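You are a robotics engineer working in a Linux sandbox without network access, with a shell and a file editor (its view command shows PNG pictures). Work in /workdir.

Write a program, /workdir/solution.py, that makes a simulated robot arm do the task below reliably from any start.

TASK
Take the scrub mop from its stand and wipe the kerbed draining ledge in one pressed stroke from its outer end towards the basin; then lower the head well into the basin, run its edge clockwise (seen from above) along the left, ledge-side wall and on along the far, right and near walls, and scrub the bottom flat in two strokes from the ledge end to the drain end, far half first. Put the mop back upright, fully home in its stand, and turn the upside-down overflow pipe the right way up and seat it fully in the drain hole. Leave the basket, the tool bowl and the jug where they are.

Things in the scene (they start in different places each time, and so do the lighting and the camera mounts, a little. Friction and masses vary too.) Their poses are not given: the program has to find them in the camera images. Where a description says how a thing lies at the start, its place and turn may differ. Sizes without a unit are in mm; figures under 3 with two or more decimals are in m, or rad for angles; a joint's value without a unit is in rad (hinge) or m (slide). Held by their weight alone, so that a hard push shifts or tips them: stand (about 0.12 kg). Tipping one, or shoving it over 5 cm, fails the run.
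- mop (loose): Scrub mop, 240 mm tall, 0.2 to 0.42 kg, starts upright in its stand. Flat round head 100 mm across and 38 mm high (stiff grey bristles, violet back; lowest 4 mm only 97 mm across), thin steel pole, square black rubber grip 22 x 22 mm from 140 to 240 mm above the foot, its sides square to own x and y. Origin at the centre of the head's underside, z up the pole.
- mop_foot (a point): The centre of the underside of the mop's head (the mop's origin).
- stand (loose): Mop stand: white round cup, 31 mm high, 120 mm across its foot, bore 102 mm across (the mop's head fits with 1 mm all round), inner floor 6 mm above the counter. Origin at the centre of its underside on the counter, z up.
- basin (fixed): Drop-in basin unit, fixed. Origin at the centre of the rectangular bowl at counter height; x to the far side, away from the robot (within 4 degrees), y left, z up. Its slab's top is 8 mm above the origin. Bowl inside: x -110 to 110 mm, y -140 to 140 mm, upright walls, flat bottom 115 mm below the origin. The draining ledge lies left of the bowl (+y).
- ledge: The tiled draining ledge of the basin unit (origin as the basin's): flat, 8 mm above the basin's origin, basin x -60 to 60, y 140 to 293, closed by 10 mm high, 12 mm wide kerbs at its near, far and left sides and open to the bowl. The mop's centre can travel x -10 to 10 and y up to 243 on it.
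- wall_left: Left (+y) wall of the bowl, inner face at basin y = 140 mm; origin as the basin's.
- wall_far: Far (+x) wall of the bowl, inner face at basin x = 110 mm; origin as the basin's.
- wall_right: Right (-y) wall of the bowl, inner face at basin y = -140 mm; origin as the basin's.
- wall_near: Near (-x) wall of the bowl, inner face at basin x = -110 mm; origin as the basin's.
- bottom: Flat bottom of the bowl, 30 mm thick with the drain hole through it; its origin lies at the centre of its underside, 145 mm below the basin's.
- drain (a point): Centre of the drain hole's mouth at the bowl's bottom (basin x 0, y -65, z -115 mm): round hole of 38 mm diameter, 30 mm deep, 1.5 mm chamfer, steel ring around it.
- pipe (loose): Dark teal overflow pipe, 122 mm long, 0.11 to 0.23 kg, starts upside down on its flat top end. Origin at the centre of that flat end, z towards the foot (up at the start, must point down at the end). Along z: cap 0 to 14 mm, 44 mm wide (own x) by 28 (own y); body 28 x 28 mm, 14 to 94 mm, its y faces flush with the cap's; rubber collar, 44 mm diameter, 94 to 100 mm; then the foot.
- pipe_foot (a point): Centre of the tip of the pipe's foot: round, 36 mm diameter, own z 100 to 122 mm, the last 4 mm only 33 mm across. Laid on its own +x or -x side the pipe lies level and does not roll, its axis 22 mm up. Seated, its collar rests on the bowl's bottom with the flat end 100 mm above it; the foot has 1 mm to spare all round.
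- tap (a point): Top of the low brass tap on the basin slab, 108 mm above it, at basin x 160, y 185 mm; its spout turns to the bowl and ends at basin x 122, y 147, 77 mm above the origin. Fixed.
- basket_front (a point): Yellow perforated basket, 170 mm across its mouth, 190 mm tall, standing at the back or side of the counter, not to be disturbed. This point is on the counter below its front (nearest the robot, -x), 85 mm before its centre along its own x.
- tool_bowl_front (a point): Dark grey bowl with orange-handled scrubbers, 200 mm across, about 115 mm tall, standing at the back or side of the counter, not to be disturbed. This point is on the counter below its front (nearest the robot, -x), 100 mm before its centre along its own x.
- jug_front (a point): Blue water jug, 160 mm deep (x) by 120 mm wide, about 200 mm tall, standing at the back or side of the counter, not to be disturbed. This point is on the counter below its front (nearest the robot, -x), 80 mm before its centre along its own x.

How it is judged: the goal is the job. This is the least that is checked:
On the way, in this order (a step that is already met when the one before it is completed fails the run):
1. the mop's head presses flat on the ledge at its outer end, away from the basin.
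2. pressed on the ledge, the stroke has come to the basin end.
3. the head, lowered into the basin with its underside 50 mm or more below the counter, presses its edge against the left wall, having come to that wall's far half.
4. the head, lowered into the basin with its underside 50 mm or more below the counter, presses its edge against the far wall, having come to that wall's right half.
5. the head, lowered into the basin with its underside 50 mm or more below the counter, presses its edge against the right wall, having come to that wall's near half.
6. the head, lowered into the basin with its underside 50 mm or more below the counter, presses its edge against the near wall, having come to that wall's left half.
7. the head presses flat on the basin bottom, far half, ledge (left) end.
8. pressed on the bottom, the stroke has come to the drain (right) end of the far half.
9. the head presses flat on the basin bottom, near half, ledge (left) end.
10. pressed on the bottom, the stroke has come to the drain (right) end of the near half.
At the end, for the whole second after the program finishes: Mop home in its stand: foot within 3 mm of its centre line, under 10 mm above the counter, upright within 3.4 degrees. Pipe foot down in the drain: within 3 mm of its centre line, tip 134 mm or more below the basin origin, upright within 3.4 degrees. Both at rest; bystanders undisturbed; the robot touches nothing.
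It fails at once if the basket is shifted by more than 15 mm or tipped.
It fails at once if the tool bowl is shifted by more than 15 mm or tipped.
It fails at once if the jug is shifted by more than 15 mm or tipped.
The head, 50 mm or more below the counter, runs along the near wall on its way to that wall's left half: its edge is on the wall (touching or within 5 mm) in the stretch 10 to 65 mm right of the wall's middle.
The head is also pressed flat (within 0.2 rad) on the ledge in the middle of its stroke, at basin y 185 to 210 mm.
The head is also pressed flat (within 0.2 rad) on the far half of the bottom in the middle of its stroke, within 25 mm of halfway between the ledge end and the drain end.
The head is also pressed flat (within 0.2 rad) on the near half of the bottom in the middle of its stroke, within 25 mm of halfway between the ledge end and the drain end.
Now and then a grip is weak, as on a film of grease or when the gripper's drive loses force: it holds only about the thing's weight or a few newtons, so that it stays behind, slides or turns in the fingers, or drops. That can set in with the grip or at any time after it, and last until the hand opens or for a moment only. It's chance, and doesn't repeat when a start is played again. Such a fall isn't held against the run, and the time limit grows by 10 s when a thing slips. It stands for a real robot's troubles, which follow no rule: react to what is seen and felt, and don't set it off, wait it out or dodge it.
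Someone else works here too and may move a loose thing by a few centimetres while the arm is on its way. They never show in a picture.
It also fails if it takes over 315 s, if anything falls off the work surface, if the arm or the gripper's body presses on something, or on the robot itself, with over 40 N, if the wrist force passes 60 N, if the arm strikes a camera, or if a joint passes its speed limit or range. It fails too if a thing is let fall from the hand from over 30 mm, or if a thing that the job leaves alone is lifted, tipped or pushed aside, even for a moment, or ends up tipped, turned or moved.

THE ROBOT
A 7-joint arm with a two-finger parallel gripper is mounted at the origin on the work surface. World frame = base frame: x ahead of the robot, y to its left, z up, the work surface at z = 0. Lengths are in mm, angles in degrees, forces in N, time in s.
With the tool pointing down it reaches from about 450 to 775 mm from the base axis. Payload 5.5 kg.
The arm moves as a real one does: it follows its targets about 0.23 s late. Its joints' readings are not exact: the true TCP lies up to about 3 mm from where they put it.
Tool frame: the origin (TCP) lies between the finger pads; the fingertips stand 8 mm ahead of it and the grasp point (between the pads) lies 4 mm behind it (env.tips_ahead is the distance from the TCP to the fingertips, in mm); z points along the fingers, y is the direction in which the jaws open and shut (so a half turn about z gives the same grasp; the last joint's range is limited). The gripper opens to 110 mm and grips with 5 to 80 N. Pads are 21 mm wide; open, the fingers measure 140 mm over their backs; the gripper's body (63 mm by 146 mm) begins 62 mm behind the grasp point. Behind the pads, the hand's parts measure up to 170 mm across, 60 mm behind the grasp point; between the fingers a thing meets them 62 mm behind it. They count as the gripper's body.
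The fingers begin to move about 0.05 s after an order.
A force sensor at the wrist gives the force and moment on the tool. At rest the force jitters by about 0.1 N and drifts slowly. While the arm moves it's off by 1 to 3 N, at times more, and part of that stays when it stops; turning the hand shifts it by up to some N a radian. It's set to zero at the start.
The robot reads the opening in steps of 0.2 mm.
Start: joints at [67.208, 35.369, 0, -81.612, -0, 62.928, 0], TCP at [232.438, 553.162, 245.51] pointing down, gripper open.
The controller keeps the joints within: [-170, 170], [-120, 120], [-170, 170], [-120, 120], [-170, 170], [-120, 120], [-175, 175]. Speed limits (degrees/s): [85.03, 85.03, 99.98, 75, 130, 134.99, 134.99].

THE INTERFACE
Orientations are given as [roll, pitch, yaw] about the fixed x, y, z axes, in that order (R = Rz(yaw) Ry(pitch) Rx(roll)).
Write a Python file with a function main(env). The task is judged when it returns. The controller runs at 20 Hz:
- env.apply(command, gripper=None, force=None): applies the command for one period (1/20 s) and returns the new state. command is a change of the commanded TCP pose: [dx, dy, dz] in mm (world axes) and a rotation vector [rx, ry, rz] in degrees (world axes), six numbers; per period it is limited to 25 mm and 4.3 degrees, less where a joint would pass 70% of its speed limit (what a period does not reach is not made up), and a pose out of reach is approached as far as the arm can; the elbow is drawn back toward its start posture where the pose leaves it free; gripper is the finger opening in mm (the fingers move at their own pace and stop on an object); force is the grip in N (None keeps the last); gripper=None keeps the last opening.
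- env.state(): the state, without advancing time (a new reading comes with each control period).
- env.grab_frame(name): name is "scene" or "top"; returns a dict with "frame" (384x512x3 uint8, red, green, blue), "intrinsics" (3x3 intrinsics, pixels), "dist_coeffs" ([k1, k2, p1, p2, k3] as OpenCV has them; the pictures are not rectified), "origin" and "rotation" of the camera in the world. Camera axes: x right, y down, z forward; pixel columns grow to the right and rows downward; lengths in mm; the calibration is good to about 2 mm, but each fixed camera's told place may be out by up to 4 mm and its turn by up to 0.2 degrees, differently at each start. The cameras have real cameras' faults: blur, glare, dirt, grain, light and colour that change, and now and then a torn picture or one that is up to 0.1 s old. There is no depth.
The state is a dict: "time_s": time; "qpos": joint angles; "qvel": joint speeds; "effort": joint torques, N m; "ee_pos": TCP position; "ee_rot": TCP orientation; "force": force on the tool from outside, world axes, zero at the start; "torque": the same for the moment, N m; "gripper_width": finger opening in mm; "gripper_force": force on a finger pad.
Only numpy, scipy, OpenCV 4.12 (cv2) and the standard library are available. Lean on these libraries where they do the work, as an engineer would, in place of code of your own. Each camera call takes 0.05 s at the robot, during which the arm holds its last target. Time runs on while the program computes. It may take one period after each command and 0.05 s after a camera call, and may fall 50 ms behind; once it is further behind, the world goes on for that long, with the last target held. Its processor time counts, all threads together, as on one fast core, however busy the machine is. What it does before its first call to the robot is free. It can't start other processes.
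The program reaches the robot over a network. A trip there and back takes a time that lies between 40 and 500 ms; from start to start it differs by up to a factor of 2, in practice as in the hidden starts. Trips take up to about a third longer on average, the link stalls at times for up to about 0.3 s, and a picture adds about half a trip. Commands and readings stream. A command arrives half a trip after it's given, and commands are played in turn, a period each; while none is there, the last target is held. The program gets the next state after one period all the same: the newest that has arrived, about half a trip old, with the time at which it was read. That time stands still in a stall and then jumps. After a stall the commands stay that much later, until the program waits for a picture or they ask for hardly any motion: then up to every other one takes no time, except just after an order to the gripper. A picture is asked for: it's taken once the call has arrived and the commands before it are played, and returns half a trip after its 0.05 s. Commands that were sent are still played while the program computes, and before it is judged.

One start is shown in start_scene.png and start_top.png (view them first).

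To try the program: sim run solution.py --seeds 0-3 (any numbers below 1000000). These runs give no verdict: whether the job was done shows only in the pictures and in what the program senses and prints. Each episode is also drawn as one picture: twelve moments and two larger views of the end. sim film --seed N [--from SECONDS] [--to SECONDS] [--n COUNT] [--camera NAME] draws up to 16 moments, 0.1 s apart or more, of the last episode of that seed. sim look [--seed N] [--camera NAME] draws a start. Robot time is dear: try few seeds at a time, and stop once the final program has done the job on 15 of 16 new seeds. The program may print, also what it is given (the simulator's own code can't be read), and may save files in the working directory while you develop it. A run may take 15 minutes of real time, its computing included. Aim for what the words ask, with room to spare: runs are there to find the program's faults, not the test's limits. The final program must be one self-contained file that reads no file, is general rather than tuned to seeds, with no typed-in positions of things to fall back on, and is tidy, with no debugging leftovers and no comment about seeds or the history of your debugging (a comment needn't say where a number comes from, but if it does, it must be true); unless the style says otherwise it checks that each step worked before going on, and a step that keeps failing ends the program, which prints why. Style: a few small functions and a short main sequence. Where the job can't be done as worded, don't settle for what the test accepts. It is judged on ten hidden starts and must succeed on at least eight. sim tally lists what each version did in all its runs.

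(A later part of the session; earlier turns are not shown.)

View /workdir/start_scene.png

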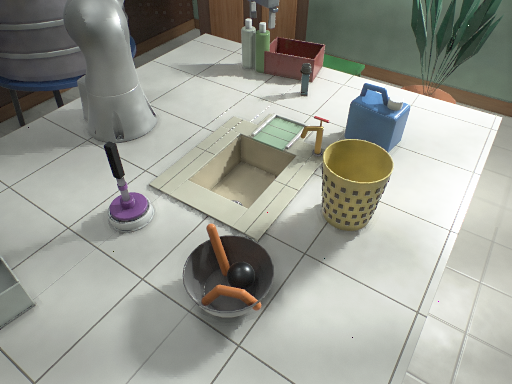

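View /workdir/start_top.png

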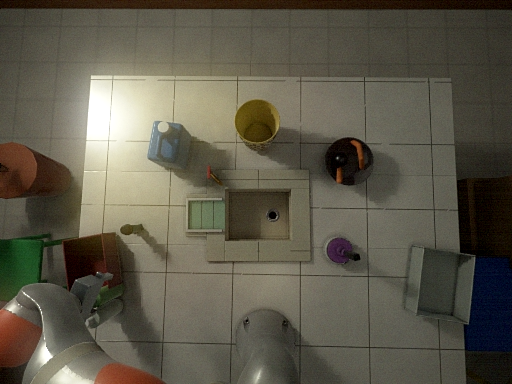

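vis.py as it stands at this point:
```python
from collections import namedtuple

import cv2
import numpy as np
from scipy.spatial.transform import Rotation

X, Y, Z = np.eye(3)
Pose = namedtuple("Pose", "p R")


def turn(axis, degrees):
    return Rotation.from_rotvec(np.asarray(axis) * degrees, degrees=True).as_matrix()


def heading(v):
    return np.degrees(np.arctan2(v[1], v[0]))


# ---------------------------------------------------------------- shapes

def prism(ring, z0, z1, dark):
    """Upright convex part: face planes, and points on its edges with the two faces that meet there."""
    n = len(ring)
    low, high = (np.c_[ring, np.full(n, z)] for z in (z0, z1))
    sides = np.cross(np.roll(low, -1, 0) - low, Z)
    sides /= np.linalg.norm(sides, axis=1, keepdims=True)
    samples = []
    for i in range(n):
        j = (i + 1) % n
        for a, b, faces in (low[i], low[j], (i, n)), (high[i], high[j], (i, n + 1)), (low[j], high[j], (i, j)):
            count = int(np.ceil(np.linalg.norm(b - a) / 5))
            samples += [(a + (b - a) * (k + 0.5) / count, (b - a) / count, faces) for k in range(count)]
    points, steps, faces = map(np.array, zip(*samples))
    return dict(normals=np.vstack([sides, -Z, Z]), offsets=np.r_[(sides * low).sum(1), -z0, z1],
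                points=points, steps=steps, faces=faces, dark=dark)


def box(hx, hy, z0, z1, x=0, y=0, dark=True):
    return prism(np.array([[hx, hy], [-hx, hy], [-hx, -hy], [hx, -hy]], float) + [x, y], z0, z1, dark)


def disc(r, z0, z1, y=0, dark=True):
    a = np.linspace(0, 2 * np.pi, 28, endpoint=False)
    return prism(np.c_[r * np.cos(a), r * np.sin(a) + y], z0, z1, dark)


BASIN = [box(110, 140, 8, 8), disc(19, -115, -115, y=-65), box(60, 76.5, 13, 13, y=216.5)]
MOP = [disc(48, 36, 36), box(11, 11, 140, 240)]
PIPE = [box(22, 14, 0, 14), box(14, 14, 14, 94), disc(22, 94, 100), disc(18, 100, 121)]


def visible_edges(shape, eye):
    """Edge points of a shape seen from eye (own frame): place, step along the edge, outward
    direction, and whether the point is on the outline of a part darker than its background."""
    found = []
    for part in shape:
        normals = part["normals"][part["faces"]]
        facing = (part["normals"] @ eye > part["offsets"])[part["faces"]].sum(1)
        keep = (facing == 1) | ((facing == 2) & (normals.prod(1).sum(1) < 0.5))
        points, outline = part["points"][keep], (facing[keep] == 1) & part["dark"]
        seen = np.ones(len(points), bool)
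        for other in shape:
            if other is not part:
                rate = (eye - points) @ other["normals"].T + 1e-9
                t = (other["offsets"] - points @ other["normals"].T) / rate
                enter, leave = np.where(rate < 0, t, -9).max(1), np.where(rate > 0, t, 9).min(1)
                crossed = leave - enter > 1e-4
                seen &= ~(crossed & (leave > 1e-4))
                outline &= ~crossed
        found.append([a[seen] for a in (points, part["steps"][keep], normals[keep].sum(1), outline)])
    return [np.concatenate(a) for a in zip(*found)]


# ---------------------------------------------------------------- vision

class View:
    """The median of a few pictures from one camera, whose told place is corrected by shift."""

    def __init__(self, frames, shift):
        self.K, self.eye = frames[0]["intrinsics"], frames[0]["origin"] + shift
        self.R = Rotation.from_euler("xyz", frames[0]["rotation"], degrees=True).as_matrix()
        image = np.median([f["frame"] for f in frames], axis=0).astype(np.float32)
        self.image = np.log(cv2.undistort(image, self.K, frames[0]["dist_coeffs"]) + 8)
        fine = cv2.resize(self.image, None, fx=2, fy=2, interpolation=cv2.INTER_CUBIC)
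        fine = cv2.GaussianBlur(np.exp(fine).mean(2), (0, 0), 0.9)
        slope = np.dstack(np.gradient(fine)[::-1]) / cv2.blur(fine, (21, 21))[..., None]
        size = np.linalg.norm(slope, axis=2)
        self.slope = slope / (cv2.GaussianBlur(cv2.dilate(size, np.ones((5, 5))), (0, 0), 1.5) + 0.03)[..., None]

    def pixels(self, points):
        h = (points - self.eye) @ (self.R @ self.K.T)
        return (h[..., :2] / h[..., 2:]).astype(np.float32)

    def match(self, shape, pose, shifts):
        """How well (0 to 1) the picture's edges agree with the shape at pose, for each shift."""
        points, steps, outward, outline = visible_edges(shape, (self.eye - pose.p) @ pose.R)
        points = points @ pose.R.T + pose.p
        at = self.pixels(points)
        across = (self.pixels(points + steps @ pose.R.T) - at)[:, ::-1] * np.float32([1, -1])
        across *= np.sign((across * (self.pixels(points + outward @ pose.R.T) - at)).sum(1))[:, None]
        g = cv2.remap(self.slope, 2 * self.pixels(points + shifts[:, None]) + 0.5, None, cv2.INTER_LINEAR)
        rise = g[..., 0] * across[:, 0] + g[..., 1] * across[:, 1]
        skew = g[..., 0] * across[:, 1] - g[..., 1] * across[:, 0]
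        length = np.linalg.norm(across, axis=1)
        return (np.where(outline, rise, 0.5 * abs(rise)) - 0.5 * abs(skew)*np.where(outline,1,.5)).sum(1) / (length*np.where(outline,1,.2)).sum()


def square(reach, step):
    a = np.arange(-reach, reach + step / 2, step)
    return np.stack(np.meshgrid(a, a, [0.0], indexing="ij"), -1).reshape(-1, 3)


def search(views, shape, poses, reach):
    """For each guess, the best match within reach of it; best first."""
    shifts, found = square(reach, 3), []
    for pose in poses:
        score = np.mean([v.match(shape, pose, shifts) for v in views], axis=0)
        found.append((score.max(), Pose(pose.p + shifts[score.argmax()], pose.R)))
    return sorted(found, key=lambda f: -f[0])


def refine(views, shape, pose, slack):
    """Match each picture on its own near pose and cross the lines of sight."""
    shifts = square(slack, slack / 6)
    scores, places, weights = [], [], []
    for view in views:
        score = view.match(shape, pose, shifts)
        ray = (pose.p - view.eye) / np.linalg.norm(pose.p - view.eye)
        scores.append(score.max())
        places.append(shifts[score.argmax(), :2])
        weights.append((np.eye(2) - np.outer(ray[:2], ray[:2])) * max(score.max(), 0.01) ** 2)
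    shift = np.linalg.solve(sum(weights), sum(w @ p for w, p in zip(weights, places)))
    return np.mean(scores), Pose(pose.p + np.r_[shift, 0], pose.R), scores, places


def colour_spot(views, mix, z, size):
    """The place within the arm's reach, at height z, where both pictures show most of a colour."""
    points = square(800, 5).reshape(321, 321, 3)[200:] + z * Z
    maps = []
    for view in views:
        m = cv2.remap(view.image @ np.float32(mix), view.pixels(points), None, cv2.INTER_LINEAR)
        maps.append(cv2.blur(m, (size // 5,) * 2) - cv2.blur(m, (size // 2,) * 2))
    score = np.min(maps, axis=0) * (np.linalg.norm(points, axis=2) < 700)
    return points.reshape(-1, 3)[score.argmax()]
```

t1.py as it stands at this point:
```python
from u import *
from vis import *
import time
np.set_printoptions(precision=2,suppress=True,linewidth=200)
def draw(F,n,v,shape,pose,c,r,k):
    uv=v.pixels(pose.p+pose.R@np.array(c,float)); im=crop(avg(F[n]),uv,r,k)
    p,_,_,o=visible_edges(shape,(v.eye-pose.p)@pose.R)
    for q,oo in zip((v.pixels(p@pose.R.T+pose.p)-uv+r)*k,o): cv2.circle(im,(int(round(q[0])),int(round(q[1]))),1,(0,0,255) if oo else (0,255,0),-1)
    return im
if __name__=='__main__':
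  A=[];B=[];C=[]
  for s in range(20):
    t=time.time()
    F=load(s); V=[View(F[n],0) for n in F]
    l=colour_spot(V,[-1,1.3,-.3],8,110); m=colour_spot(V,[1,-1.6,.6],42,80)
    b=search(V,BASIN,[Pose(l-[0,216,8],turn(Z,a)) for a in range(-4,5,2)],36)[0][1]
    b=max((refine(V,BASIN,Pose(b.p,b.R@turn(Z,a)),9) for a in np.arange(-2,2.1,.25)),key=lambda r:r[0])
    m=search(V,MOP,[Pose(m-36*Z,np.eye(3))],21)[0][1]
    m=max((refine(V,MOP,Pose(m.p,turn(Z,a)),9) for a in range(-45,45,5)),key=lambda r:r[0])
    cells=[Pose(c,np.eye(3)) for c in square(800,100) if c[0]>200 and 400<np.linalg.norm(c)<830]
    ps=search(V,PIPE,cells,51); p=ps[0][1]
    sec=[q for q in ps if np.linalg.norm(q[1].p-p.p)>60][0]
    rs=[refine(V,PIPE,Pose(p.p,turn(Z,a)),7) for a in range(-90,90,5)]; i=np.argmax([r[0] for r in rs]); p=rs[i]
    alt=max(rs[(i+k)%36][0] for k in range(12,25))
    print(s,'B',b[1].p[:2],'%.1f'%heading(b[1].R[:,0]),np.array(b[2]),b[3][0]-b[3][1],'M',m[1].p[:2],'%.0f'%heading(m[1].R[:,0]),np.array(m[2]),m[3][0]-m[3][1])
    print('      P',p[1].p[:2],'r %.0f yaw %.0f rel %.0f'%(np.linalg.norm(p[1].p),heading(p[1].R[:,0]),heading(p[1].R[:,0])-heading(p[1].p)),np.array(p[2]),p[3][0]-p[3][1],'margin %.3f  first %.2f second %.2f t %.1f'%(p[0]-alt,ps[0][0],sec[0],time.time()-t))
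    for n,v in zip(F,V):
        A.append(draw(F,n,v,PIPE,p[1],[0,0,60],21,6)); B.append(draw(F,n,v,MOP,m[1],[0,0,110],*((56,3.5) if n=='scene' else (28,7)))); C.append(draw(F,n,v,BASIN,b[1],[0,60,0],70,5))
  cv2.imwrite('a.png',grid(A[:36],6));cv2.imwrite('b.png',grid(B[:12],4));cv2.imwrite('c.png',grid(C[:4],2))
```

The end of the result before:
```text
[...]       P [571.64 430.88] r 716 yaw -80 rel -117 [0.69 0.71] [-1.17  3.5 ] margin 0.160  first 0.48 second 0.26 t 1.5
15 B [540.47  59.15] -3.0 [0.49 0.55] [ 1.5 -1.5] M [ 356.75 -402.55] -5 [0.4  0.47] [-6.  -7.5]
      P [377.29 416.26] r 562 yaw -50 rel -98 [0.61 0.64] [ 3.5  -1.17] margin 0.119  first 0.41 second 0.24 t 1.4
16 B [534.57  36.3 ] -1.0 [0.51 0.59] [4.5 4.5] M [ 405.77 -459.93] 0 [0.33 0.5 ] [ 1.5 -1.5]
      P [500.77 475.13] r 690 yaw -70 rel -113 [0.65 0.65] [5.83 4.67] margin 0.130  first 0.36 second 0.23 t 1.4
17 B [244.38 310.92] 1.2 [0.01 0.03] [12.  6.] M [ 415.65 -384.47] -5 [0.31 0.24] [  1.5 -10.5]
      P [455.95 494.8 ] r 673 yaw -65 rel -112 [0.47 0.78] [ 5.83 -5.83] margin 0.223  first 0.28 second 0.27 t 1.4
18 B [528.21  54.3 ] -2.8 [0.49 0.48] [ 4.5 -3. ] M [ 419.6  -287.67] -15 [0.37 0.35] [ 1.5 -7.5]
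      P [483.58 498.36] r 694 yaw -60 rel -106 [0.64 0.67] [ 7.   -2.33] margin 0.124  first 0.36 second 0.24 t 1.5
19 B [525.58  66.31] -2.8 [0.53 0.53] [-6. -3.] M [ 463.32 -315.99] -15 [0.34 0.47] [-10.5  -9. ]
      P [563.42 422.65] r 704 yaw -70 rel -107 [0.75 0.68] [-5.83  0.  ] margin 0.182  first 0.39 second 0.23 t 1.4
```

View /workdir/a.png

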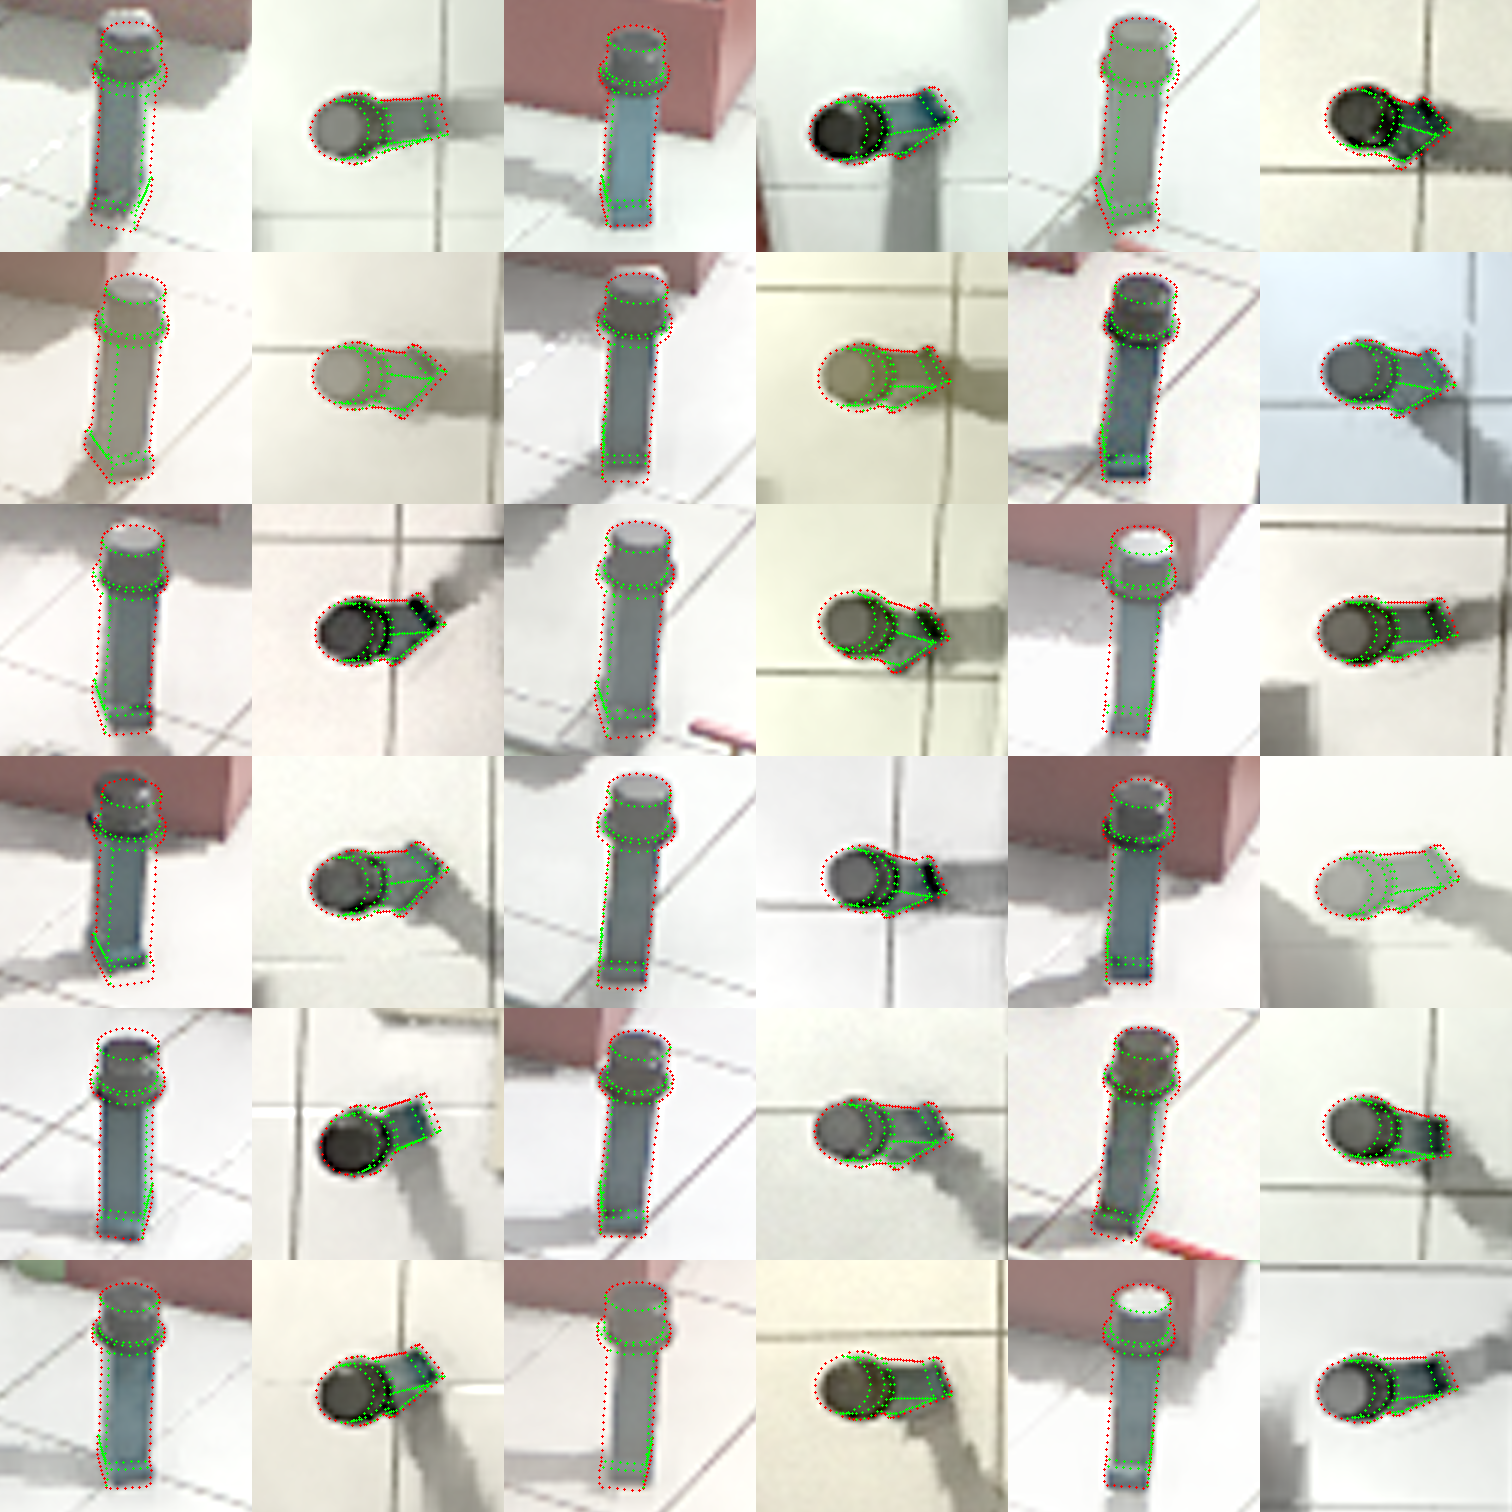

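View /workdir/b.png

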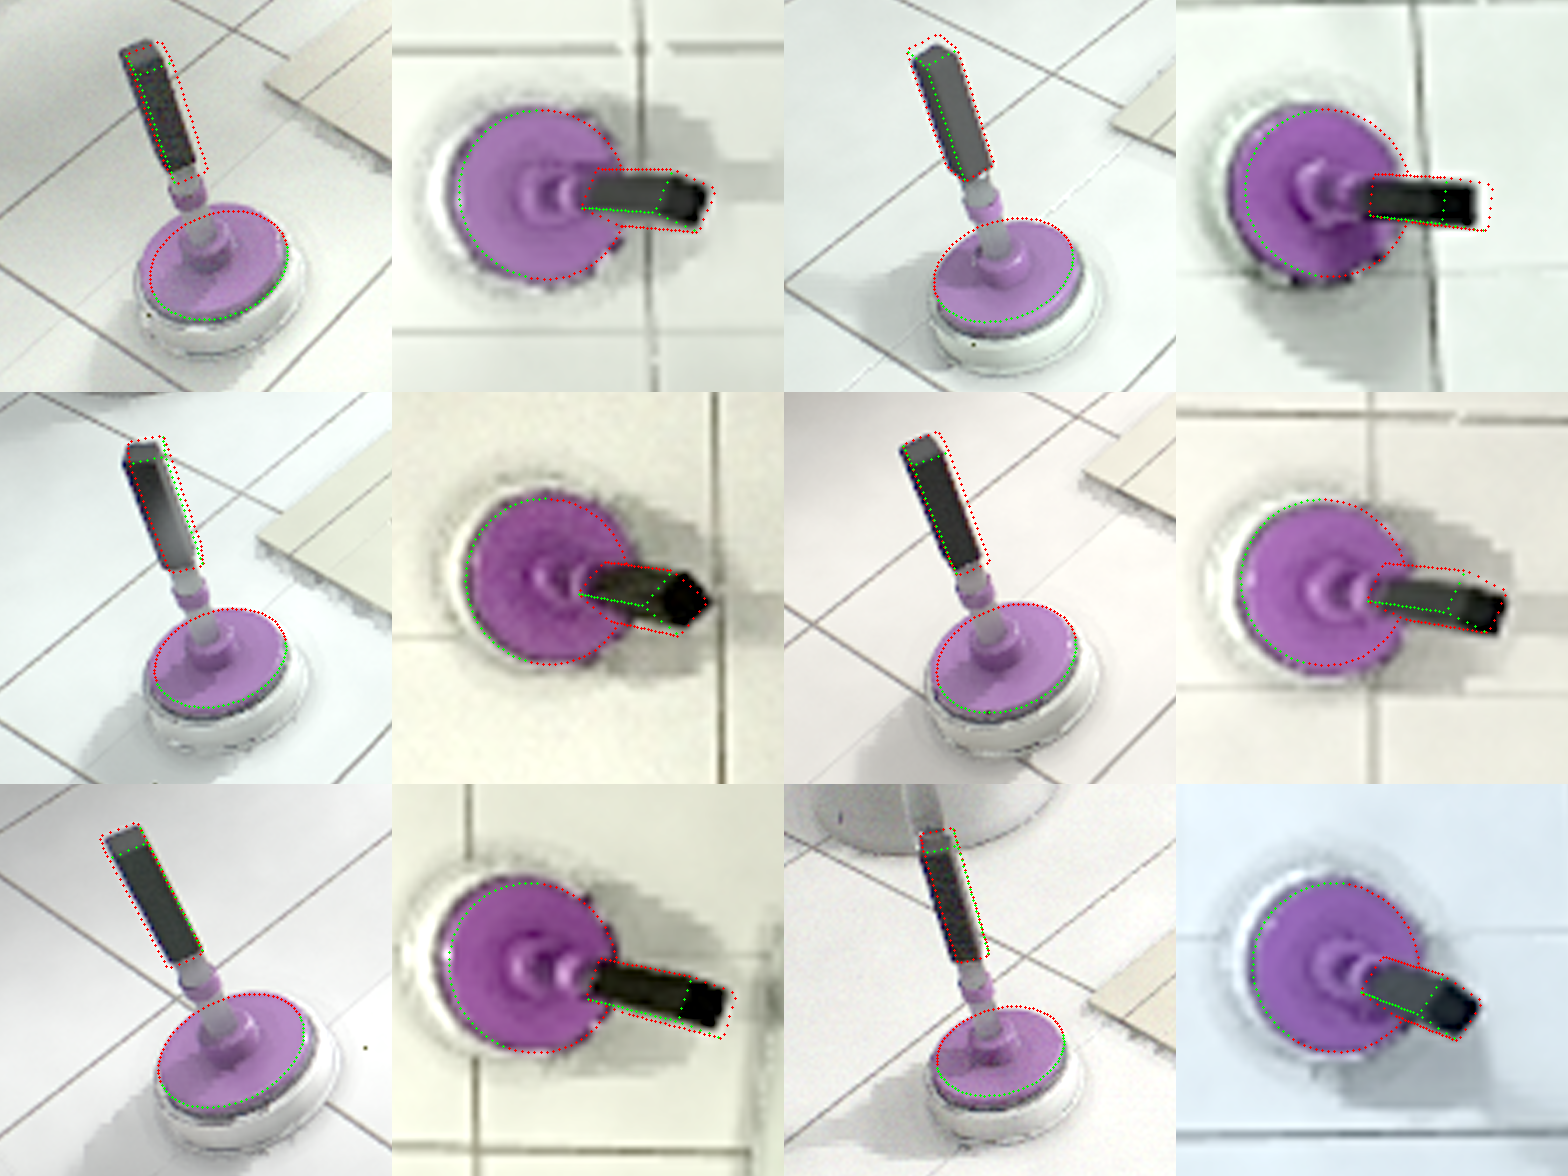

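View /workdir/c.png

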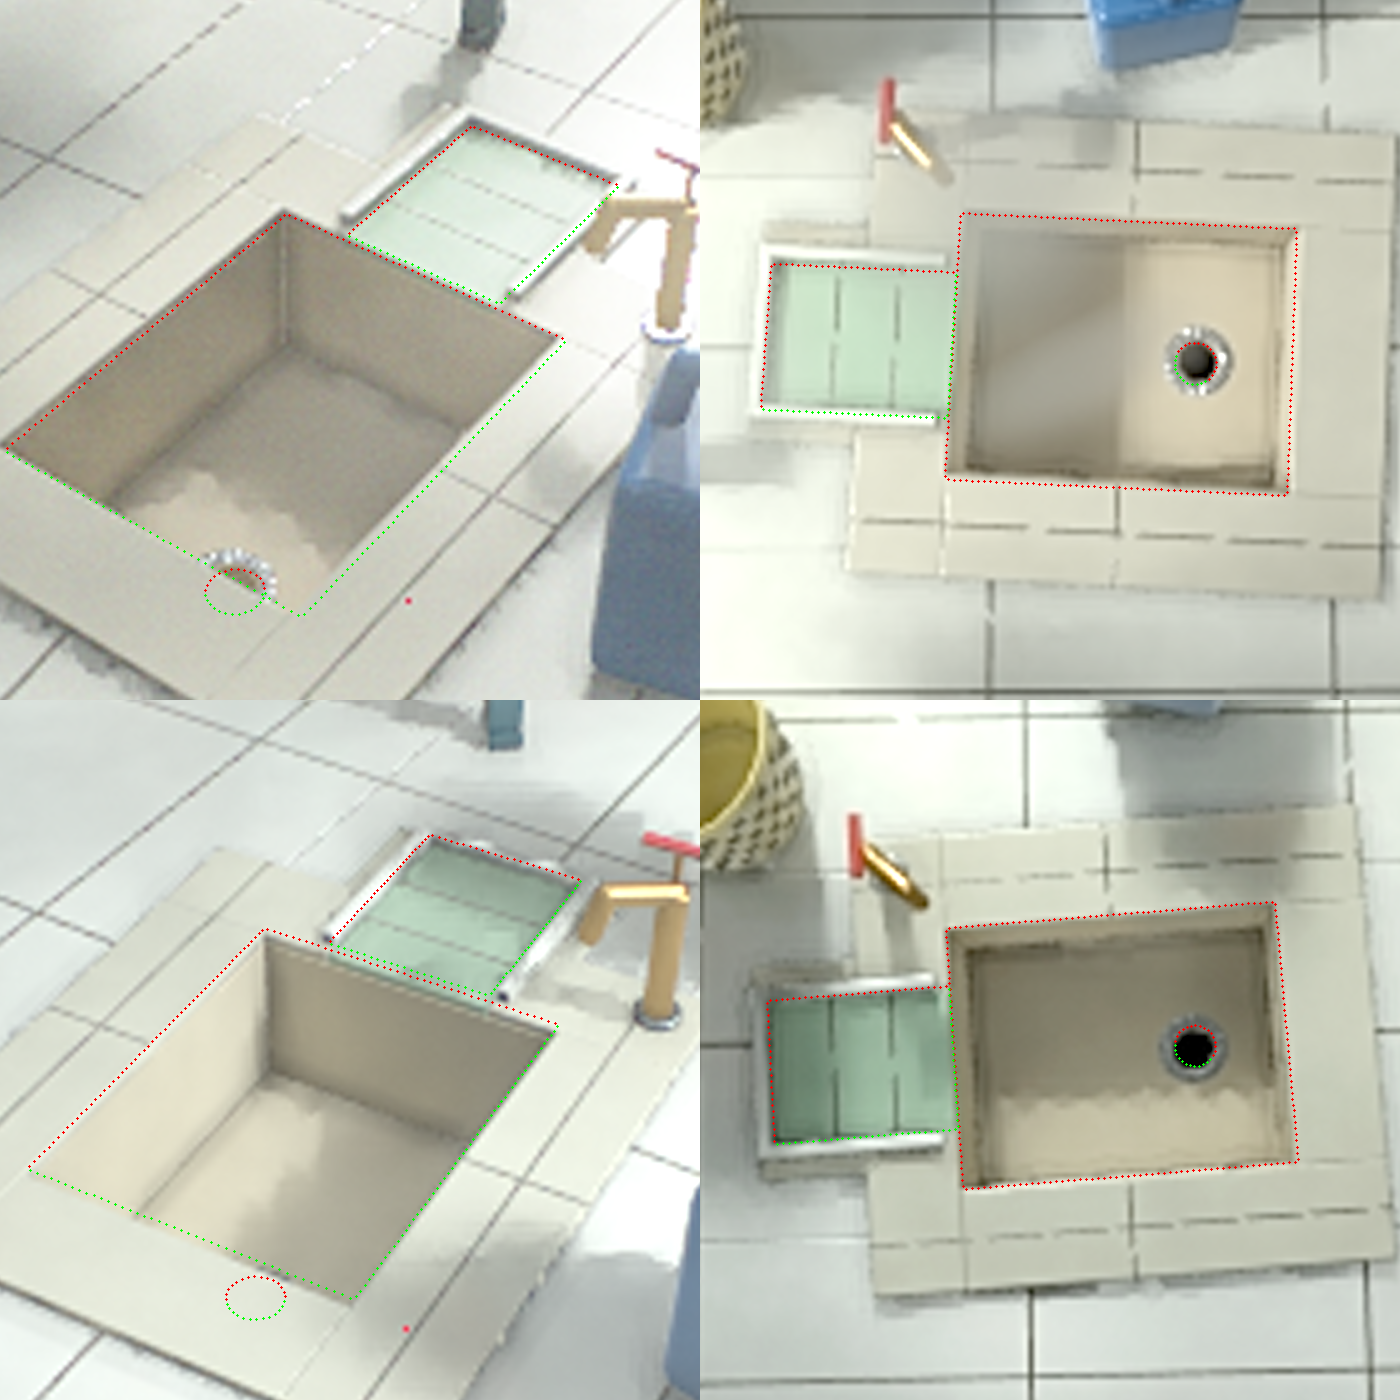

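```bash
cd /workdir; python3 - <<'E'
t=open('vis.py').read()
t=t.replace("MOP = [disc(48, 36, 36)","MOP = [disc(50, 26, 35)")
i=t.index("def colour_spot")
t=t[:i]+'''def locate(views, shape, guesses, reach, turns, keep=1):
    """Score and pose of a shape: a coarse search round the guesses, then a fine one over turns."""
    return max((refine(views, shape, Pose(pose.p, turn(Z, a) @ pose.R), 6)
                for _, pose in search(views, shape, guesses, reach)[:keep] for a in turns), key=lambda f: f[0])


def colour_spots(views, mix, z, size):
    """The three places ahead of the robot, at height z, where both pictures show most of a colour."""
    points = square(800, 5).reshape(321, 321, 3)[200:] + z * Z
    maps = [cv2.remap(v.image @ np.float32(mix), v.pixels(points), None, cv2.INTER_LINEAR) for v in views]
    score = np.min([cv2.blur(m, (size // 5,) * 2) - cv2.blur(m, (size // 2,) * 2) for m in maps], axis=0)
    peaks = score == cv2.dilate(score, np.ones((21, 21)))
    return points[peaks][np.argsort(-score[peaks])[:3]]
'''
open('vis.py','w').write(t)
t=open('t1.py').read()
a=t.index("    l=colour_spot"); b=t.index("    for n,v in zip")
t=t[:a]+'''    b=locate(V,BASIN,[Pose(l-[0,216,8],turn(Z,a)) for l in colour_spots(V,[-1,1.3,-.3],8,110) for a in (-3,-1,1,3)],30,np.arange(-2,2.1,.25))
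    for v in V: v.eye=v.eye+b[1].p-refine([v],BASIN,refine([v],BASIN,b[1],9)[1],3)[1].p
    m=locate(V,MOP,[Pose(m-36*Z,np.eye(3)) for m in colour_spots(V,[1,-1.6,.6],42,80)],21,range(-45,45,5))
    cells=[Pose(c,turn(Z,heading(c)-90)) for c in square(800,100) if c[0]>200 and 400<np.linalg.norm(c)<830]
    p=locate(V,PIPE,cells,51,range(-90,90,6),3)
    sec=locate(V,PIPE,[c for c in cells if np.abs(c.p-p[1].p).max()>90],51,range(-90,90,6),3)
    print(s,'B',b[1].p[:2],'%.1f'%heading(b[1].R[:,0]),np.array(b[2]),b[3][0]-b[3][1],'M',m[1].p[:2],'%.0f'%heading(m[1].R[:,0]),np.array(m[2]),m[3][0]-m[3][1])
    print('      P',p[1].p[:2],'yaw %.0f'%(heading(p[1].R[:,0])),np.array(p[2]),p[3][0]-p[3][1],'second',sec[1].p,np.array(sec[2]))
'''+t[b:]
open('t1.py','w').write(t)
E
python3 t1.py
cat > arm0.py <<'E'

import pickle
LOG=[]
class Arm:
    def __init__(self, env):
        self.env=env; self.read(env.state()); self.p,self.R=self.pos.copy(),self.rot.copy(); self.tag=''
    def read(self,s):
        self.s=s; self.pos=s['ee_pos']; self.rot=Rotation.from_euler('xyz',s['ee_rot'],degrees=True).as_matrix()
    def step(self,p=None,R=None,**k):
        p=self.p if p is None else p; R=self.R if R is None else R
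        self.read(self.env.apply(np.r_[p-self.p,Rotation.from_matrix(R@self.R.T).as_rotvec(degrees=True)],**k))
        self.p,self.R=np.array(p,float),R
        LOG.append((self.tag,self.p,self.R,self.s))
    def wait(self,n,**k):
        for i in range(n): self.step(**k); k={}
    def move(self,p,R=None,v=200,w=45):
        R=self.R if R is None else R; p0,R0=self.p,self.R; rv=Rotation.from_matrix(R@R0.T).as_rotvec(degrees=True)
        d=np.linalg.norm(p-p0); n=int(20*max(d/v,np.linalg.norm(rv)/w,(d/200)**.5))+2
        for i in range(1,n+1):
            s=(1-np.cos(np.pi*i/n))/2; self.step(p0+s*(p-p0),turn(rv,s)@R0)
        self.wait(14); self.say('move')
    def say(self,t):
        s=self.s; print(self.tag,t,'%.1f'%s['time_s'],self.p,self.pos-self.p,Rotation.from_matrix(self.rot@self.R.T).as_rotvec(degrees=True),'F',s['force'],s['torque'],s['gripper_width'],s['gripper_force'],s['qpos'].round())
def down(yaw): return turn(Z,yaw+180)@turn(X,180)
def main(env):
    np.set_printoptions(precision=2,suppress=True,linewidth=250)
    pics=[]
    def look():
        F={n:[env.grab_frame(n) for i in range(3)] for n in ('scene','top')}; pics.append(F); return [View(F[n],0) for n in F]
    try:
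        a=Arm(env); V=look()
        b=locate(V,BASIN,[Pose(l-[0,216,8],turn(Z,a)) for l in colour_spots(V,[-1,1.3,-.3],8,110) for a in (-3,-1,1,3)],30,np.arange(-2,2.1,.25))[1]
        m=locate(V,MOP,[Pose(m-36*Z,np.eye(3)) for m in colour_spots(V,[1,-1.6,.6],42,80)],21,range(-45,45,5))[1]
        B=lambda x,y,z: b.p+b.R@[x,y,z]
        y=heading(m.R[:,0]); H=200
        a.move(a.p+70*Z); a.move(B(0,100,320),down(45)); a.move(m.p+290*Z,down(y-90)); look()
        a.tag='g1'; a.move(m.p+H*Z); a.wait(30,gripper=0,force=40); a.say('sq'); a.wait(15,gripper=60); a.move(a.p,down(y),w=60)
        a.tag='g2'; a.wait(25,gripper=0,force=80); a.say('sq')
        a.tag='lift'; a.move(a.p+45*Z,v=40); look()
        a.tag='carry'; a.move(B(0,235,50+H),down(0)); look(); a.move(B(0,235,14+H))
        a.tag='touch'; f0=a.s['force']
        for i in range(100):
            a.step(a.p-.15*Z)
            if a.s['force'][2]-f0[2]>8: break
        a.wait(20); a.say('t')
        a.tag='stroke'; a.move(a.p+b.R@[0,-80,0],v=25)
        a.tag='in'; a.move(a.p+20*Z); a.move(B(0,70,30+H)); a.move(B(0,80,-80+H)); look()
        for d,c in (Y,(0,80)),(X,(50,0)):
            a.tag='go'; a.move(B(*c,-80+H))
            a.tag='wall%d'%d[0]; f0=a.s['force']
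            for i in range(100):
                a.step(a.p+.2*b.R@d)
                if -(a.s['force']-f0)@d>8: break
            a.wait(20); a.say('t')
            for i in range(50): a.step(a.p-.2*b.R@d)
    finally:
        pickle.dump((LOG,pics),open('d/e.pkl','wb'))
E
cat vis.py arm0.py > e1.py; time sim run e1.py --seeds 1; ls pics
```

```text
0 B [540.67  32.97] -2.8 [0.27 0.49] [-7.  2.] M [ 457.6  -344.18] -25 [0.57 0.51] [ 2. -6.]
      P [441.72 443.24] yaw -75 [0.49 0.79] [3. 0.] second [527.1 -32.9   0. ] [0.08 0.55]
1 B [530.43  67.9 ] 3.5 [0.51 0.59] [ 3. -8.] M [ 425.49 -335.71] -10 [0.52 0.55] [ 2. -4.]
      P [417.08 531.16] yaw -57 [0.43 0.66] [0. 1.] second [400.7  657.81   0.  ] [0.29 0.24]
2 B [520.92  32.76] -2.5 [0.53 0.51] [-7.  1.] M [ 416.88 -306.68] -40 [0.59 0.6 ] [ 3. -4.]
      P [570.7  426.91] yaw -50 [0.62 0.67] [1. 3.] second [509.09 -28.05   0.  ] [0.09 0.56]
3 B [509.91  27.58] 0.7 [0.55 0.5 ] [ 0. -1.] M [ 438.16 -379.88] -25 [0.62 0.59] [ 3. -2.]
      P [520. 478.] yaw -45 [0.52 0.63] [0. 0.] second [506.04 -35.96   0.  ] [0.07 0.51]
4 B [548.75  43.56] -2.8 [0.52 0.49] [-3.  2.] M [ 366.67 -435.61] -15 [0.56 0.63] [ 3. -6.]
      P [476.2  444.54] yaw -57 [0.58 0.64] [0. 2.] second [531.97 -25.09   0.  ] [0.09 0.54]
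5 B [545.28  56.79] -1.2 [0.55 0.54] [-1. -3.] M [ 360.48 -260.15] -35 [0.6  0.64] [ 2. -3.]
      P [553.2 453.7] yaw -62 [0.72 0.63] [0. 2.] second [403. 650.   0.] [0.26 0.27]
6 B [530.72  33.66] -0.5 [0.56 0.37] [1. 1.] M [ 435.19 -312.01] -15 [0.55 0.51] [ 1. -4.]
      P [476.24 408.59] yaw -51 [0.54 0.75] [0. 3.] second [ 493.02 -349.14    0.  ] [0.21 0.28]
7 B [535.18  61.67] -1.8 [0.53 0.57] [0. 2.] M [ 346.11 -333.47] -10 [0.54 0.59] [-2. -3.]
      P [562.85 431.28] yaw -56 [0.66 0.66] [1. 4.] second [527.92  -0.03   0.  ] [0.06 0.55]
8 B [ 644.99 -560.01] -0.0 [-0.01  0.22] [-6. -2.] M [ 462.9  -283.54] -30 [0.66 0.2 ] [2. 6.]
      P [470.99 477.  ] yaw -69 [0.02 0.75] [-7. -5.] second [682.71  86.78   0.  ] [0.1  0.52]
9 B [550.66  33.06] 2.0 [0.52 0.53] [-8.  2.] M [ 371.68 -402.64] -15 [0.58 0.62] [ 3. -6.]
      P [432.94 477.9 ] yaw -45 [0.49 0.7 ] [-2.  6.] second [544.23 -26.8    0.  ] [0.08 0.47]
10 B [554.75  28.35] -2.3 [0.56 0.51] [1. 3.] M [ 404.42 -312.57] -10 [0.56 0.62] [ 2. -4.]
      P [557.3  406.06] yaw -68 [0.77 0.69] [0. 3.] second [543.02 -35.97   0.  ] [0.06 0.55]
11 B [507.64  40.1 ] -3.0 [0.56 0.46] [ 0. -4.] M [ 389.73 -384.95] -20 [0.6  0.56] [ 2. -2.]
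      P [416.52 514.95] yaw -57 [0.35 0.6 ] [ 3. -2.] second [496.09 -27.93   0.  ] [0.07 0.52]
12 B [521.2   63.63] -2.0 [0.44 0.42] [ 4. -7.] M [ 361.95 -248.66] -30 [0.62 0.64] [ 3. -2.]
      P [364.97 350.73] yaw -69 [0.69 0.73] [ 3. -2.] second [406.46 651.49   0.  ] [0.36 0.24]
13 B [549.38  59.6 ] -1.5 [0.55 0.54] [-3. -3.] M [ 362.58 -399.33] -15 [0.61 0.69] [ 2. -1.]
      P [524.04 488.25] yaw -63 [0.74 0.64] [2. 0.] second [ 657.43 -372.79    0.  ] [0.16 0.36]
14 B [544.55  37.91] 2.8 [0.52 0.51] [-1.  0.] M [ 361.49 -400.88] -20 [0.61 0.61] [ 2. -4.]
      P [571.38 430.14] yaw -80 [0.69 0.71] [0. 4.] second [536.01 -26.99   0.  ] [0.04 0.59]
15 B [539.55  59.19] -3.0 [0.51 0.55] [ 2. -3.] M [ 356.81 -405.51] -5 [0.54 0.55] [ 0. -3.]
      P [376.64 416.72] yaw -51 [0.61 0.63] [1. 2.] second [402.55 653.97   0.  ] [0.27 0.27]
16 B [534.85  36.61] -1.0 [0.51 0.58] [4. 4.] M [ 407.18 -463.2 ] -35 [0.52 0.58] [ 4. -3.]
      P [500.67 474.75] yaw -69 [0.67 0.65] [1. 2.] second [520. -29.   0.] [-0.04  0.55]
17 B [727.02 281.88] -1.5 [0.02 0.11] [ 2. -7.] M [ 432.3  -378.33] -45 [0.53 0.12] [-3.  6.]
      P [455. 495.] yaw -69 [0.02 0.81] [-5. -6.] second [820.88 -73.14   0.  ] [0.15 0.47]
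18 B [528.47  54.26] -2.8 [0.49 0.49] [ 4. -3.] M [ 421.24 -289.54] 40 [0.56 0.49] [ 1. -3.]
      P [483.5  497.94] yaw -63 [0.66 0.68] [3. 2.] second [516.09 -15.88   0.  ] [0.07 0.5 ]
19 B [525.75  65.59] -2.8 [0.53 0.53] [-7. -2.] M [ 462.76 -319.66] -10 [0.53 0.61] [ 0. -4.]
      P [564.13 422.85] yaw -74 [0.72 0.71] [2. 2.] second [401.57 658.02   0.  ] [0.24 0.31]
seed 1: ran (59.28 s, 0.75 s of it while the program computed)
  peaks (forces smoothed over 0.04 s; joint_speed as a share of its limit): {'wrist_N': 18.54, 'joint_speed': 0.56}
  printed:
     move 2.8 [232.42 553.15 315.5 ] [-0.    0.03 -0.15] [ 0. -0. -0.] F [ 0.02  0.2  -0.14] [ 0.    0.   -0.01] 110.432 0.0 [ 67.  32.  -0. -77.   0.  71.   0.]
     move 6.0 [524.33 167.7  320.  ] [-0.04  0.09  0.  ] [ 0. -0.  0.] F [-0.47 -0.06 -0.05] [ 0.   -0.01 -0.  ] 110.432 0.0 [ 24.  25.  -8. -86.   4.  69. -30.]
     move 10.0 [ 423.77 -332.3   296.  ] [ 0.02  0.09 -0.01] [0.   0.   0.02] F [-1.24  1.41  0.06] [-0.   -0.01  0.03] 110.432 0.0 [-22.  26. -21. -90.  10.  66.  54.]
    g1 move 12.6 [ 423.77 -332.3   206.  ] [0.02 0.03 0.15] [-0.  0.  0.] F [-1.07  1.31  0.2 ] [ 0.01 -0.    0.02] 110.432 0.0 [-29.  32. -12. -95.   8.  54.  56.]
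    g1 sq 14.1 [ 423.77 -332.3   206.  ] [-0.1   0.11 -0.14] [0.01 0.02 0.  ] F [-1.1   1.33 -3.9 ] [ 0.05 -0.01  0.03] 21.951999999999998 38.93233075272292 [-33.  31.  -7. -95.   4.  54.  58.]
    g1 move 17.1 [ 423.77 -332.3   206.  ] [ 0.    0.02 -0.  ] [ 0.    0.   -0.41] F [-1.05  0.06  0.01] [-0. -0.  0.] 60.032000000000004 0.0 [-46.  32.  11. -95.  -7.  54. -22.]
    g2 sq 18.4 [ 423.77 -332.3   206.  ] [-0.09  0.11 -0.15] [ 0.02  0.02 -0.37] F [-1.06  0.3  -4.02] [ 0.07 -0.    0.  ] 21.728 77.92266180251318 [-43.  31.   7. -95.  -5.  54. -24.]
    lift move 20.3 [ 423.77 -332.3   251.  ] [-0.07  0.1  -0.16] [ 0.01  0.01 -0.37] F [-1.13  0.03 -4.19] [ 0.02 -0.   -0.  ] 21.728 77.92812755513296 [-41.  28.   4. -93.  -2.  59. -26.]
    carry move 25.3 [516.09 302.45 250.  ] [-0.06 -0.1  -0.15] [-0.01  0.01 -0.37] F [-0.76  0.   -3.96] [ 0.04  0.01 -0.  ] 21.728 77.92773144778039 [ 25.  35.   8. -82.  -5.  64.  34.]
    carry move 27.6 [516.09 302.45 214.  ] [-0.09 -0.08 -0.06] [-0.01  0.02 -0.37] F [-0.88 -0.01 -4.01] [ 0.03  0.02 -0.  ] 21.728 77.92777175862284 [ 27.  37.   5. -83.  -3.  59.  33.]
    touch t 31.2 [516.09 302.45 206.2 ] [ 0.47 -0.    0.72] [ 0.02 -0.07 -0.38] F [-1.03 -3.47 18.24] [-0.5   0.04 -0.01] 21.728 77.97305113428592 [ 30.  38.   1. -84.  -1.  58.  31.]
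    stroke move 35.2 [520.97 222.6  206.2 ] [0.12 0.28 0.21] [ 0.03 -0.03 -0.36] F [-0.95  1.41  4.16] [0.88 0.08 0.  ] 21.503999999999998 78.98629174917005 [ 23.  34.   0. -90.   0.  56.  24.]
    in move 36.3 [520.97 222.6  226.2 ] [-0.08 -0.03 -0.22] [-0.01  0.02 -0.37] F [-0.99 -0.11 -3.94] [0.03 0.02 0.  ] 21.503999999999998 78.97756844966352 [ 23.  33.  -0. -89.   0.  58.  24.]
    in move 37.8 [526.16 137.76 230.  ] [-0.11  0.11 -0.16] [-0.01  0.02 -0.37] F [-0.8   0.1  -4.04] [ 0.02  0.01 -0.  ] 21.503999999999998 78.97790817158238 [ 15.  30.  -1. -93.   0.  57.  15.]
    in move 39.3 [525.55 147.74 120.  ] [-0.1  -0.05  0.06] [-0.    0.02 -0.38] F [-0.94  0.04 -3.8 ] [ 0.03  0.02 -0.  ] 21.503999999999998 78.97764265493606 [ 16.  40.  -0. -96.   0.  44.  16.]
    go move 41.1 [525.55 147.74 120.  ] [-0.1  -0.05 -0.13] [-0.01  0.01 -0.37] F [-0.94  0.04 -3.73] [ 0.02  0.02 -0.  ] 21.503999999999998 78.97770742336434 [ 16.  40.  -0. -96.   0.  44.  16.]
    wall0 t 46.0 [524.62 162.91 120.  ] [-0.28 -0.92 -0.22] [-0.08  0.07 -0.4 ] F [ -1.33 -10.41  -2.49] [-3.6   0.19 -0.01] 21.728 80.48994311768183 [ 17.  40.  -0. -96.   0.  44.  18.]
    go move 50.0 [580.34  70.94 120.  ] [-0.21  0.11 -0.14] [-0.    0.02 -0.37] F [-0.94 -0.2  -3.65] [0.01 0.02 0.  ] 21.503999999999998 78.97751190619601 [  7.  43.  -0. -89.   0.  48.   7.]
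    wall1 t 55.4 [598.11  72.03 120.  ] [-1.04 -0.11 -0.44] [-0.02  0.17 -0.37] F [-8.56 -0.68 -2.7 ] [-0.22  2.67 -0.03] 21.503999999999998 79.90034424539147 [  7.  45.  -0. -85.   0.  50.   7.]
seed 1 drawn, picture: /workdir/pics/film_23_1.png
1 run
film_23_1.png

real	0m28.642s
user	0m0.018s
sys	0m0.007s
```

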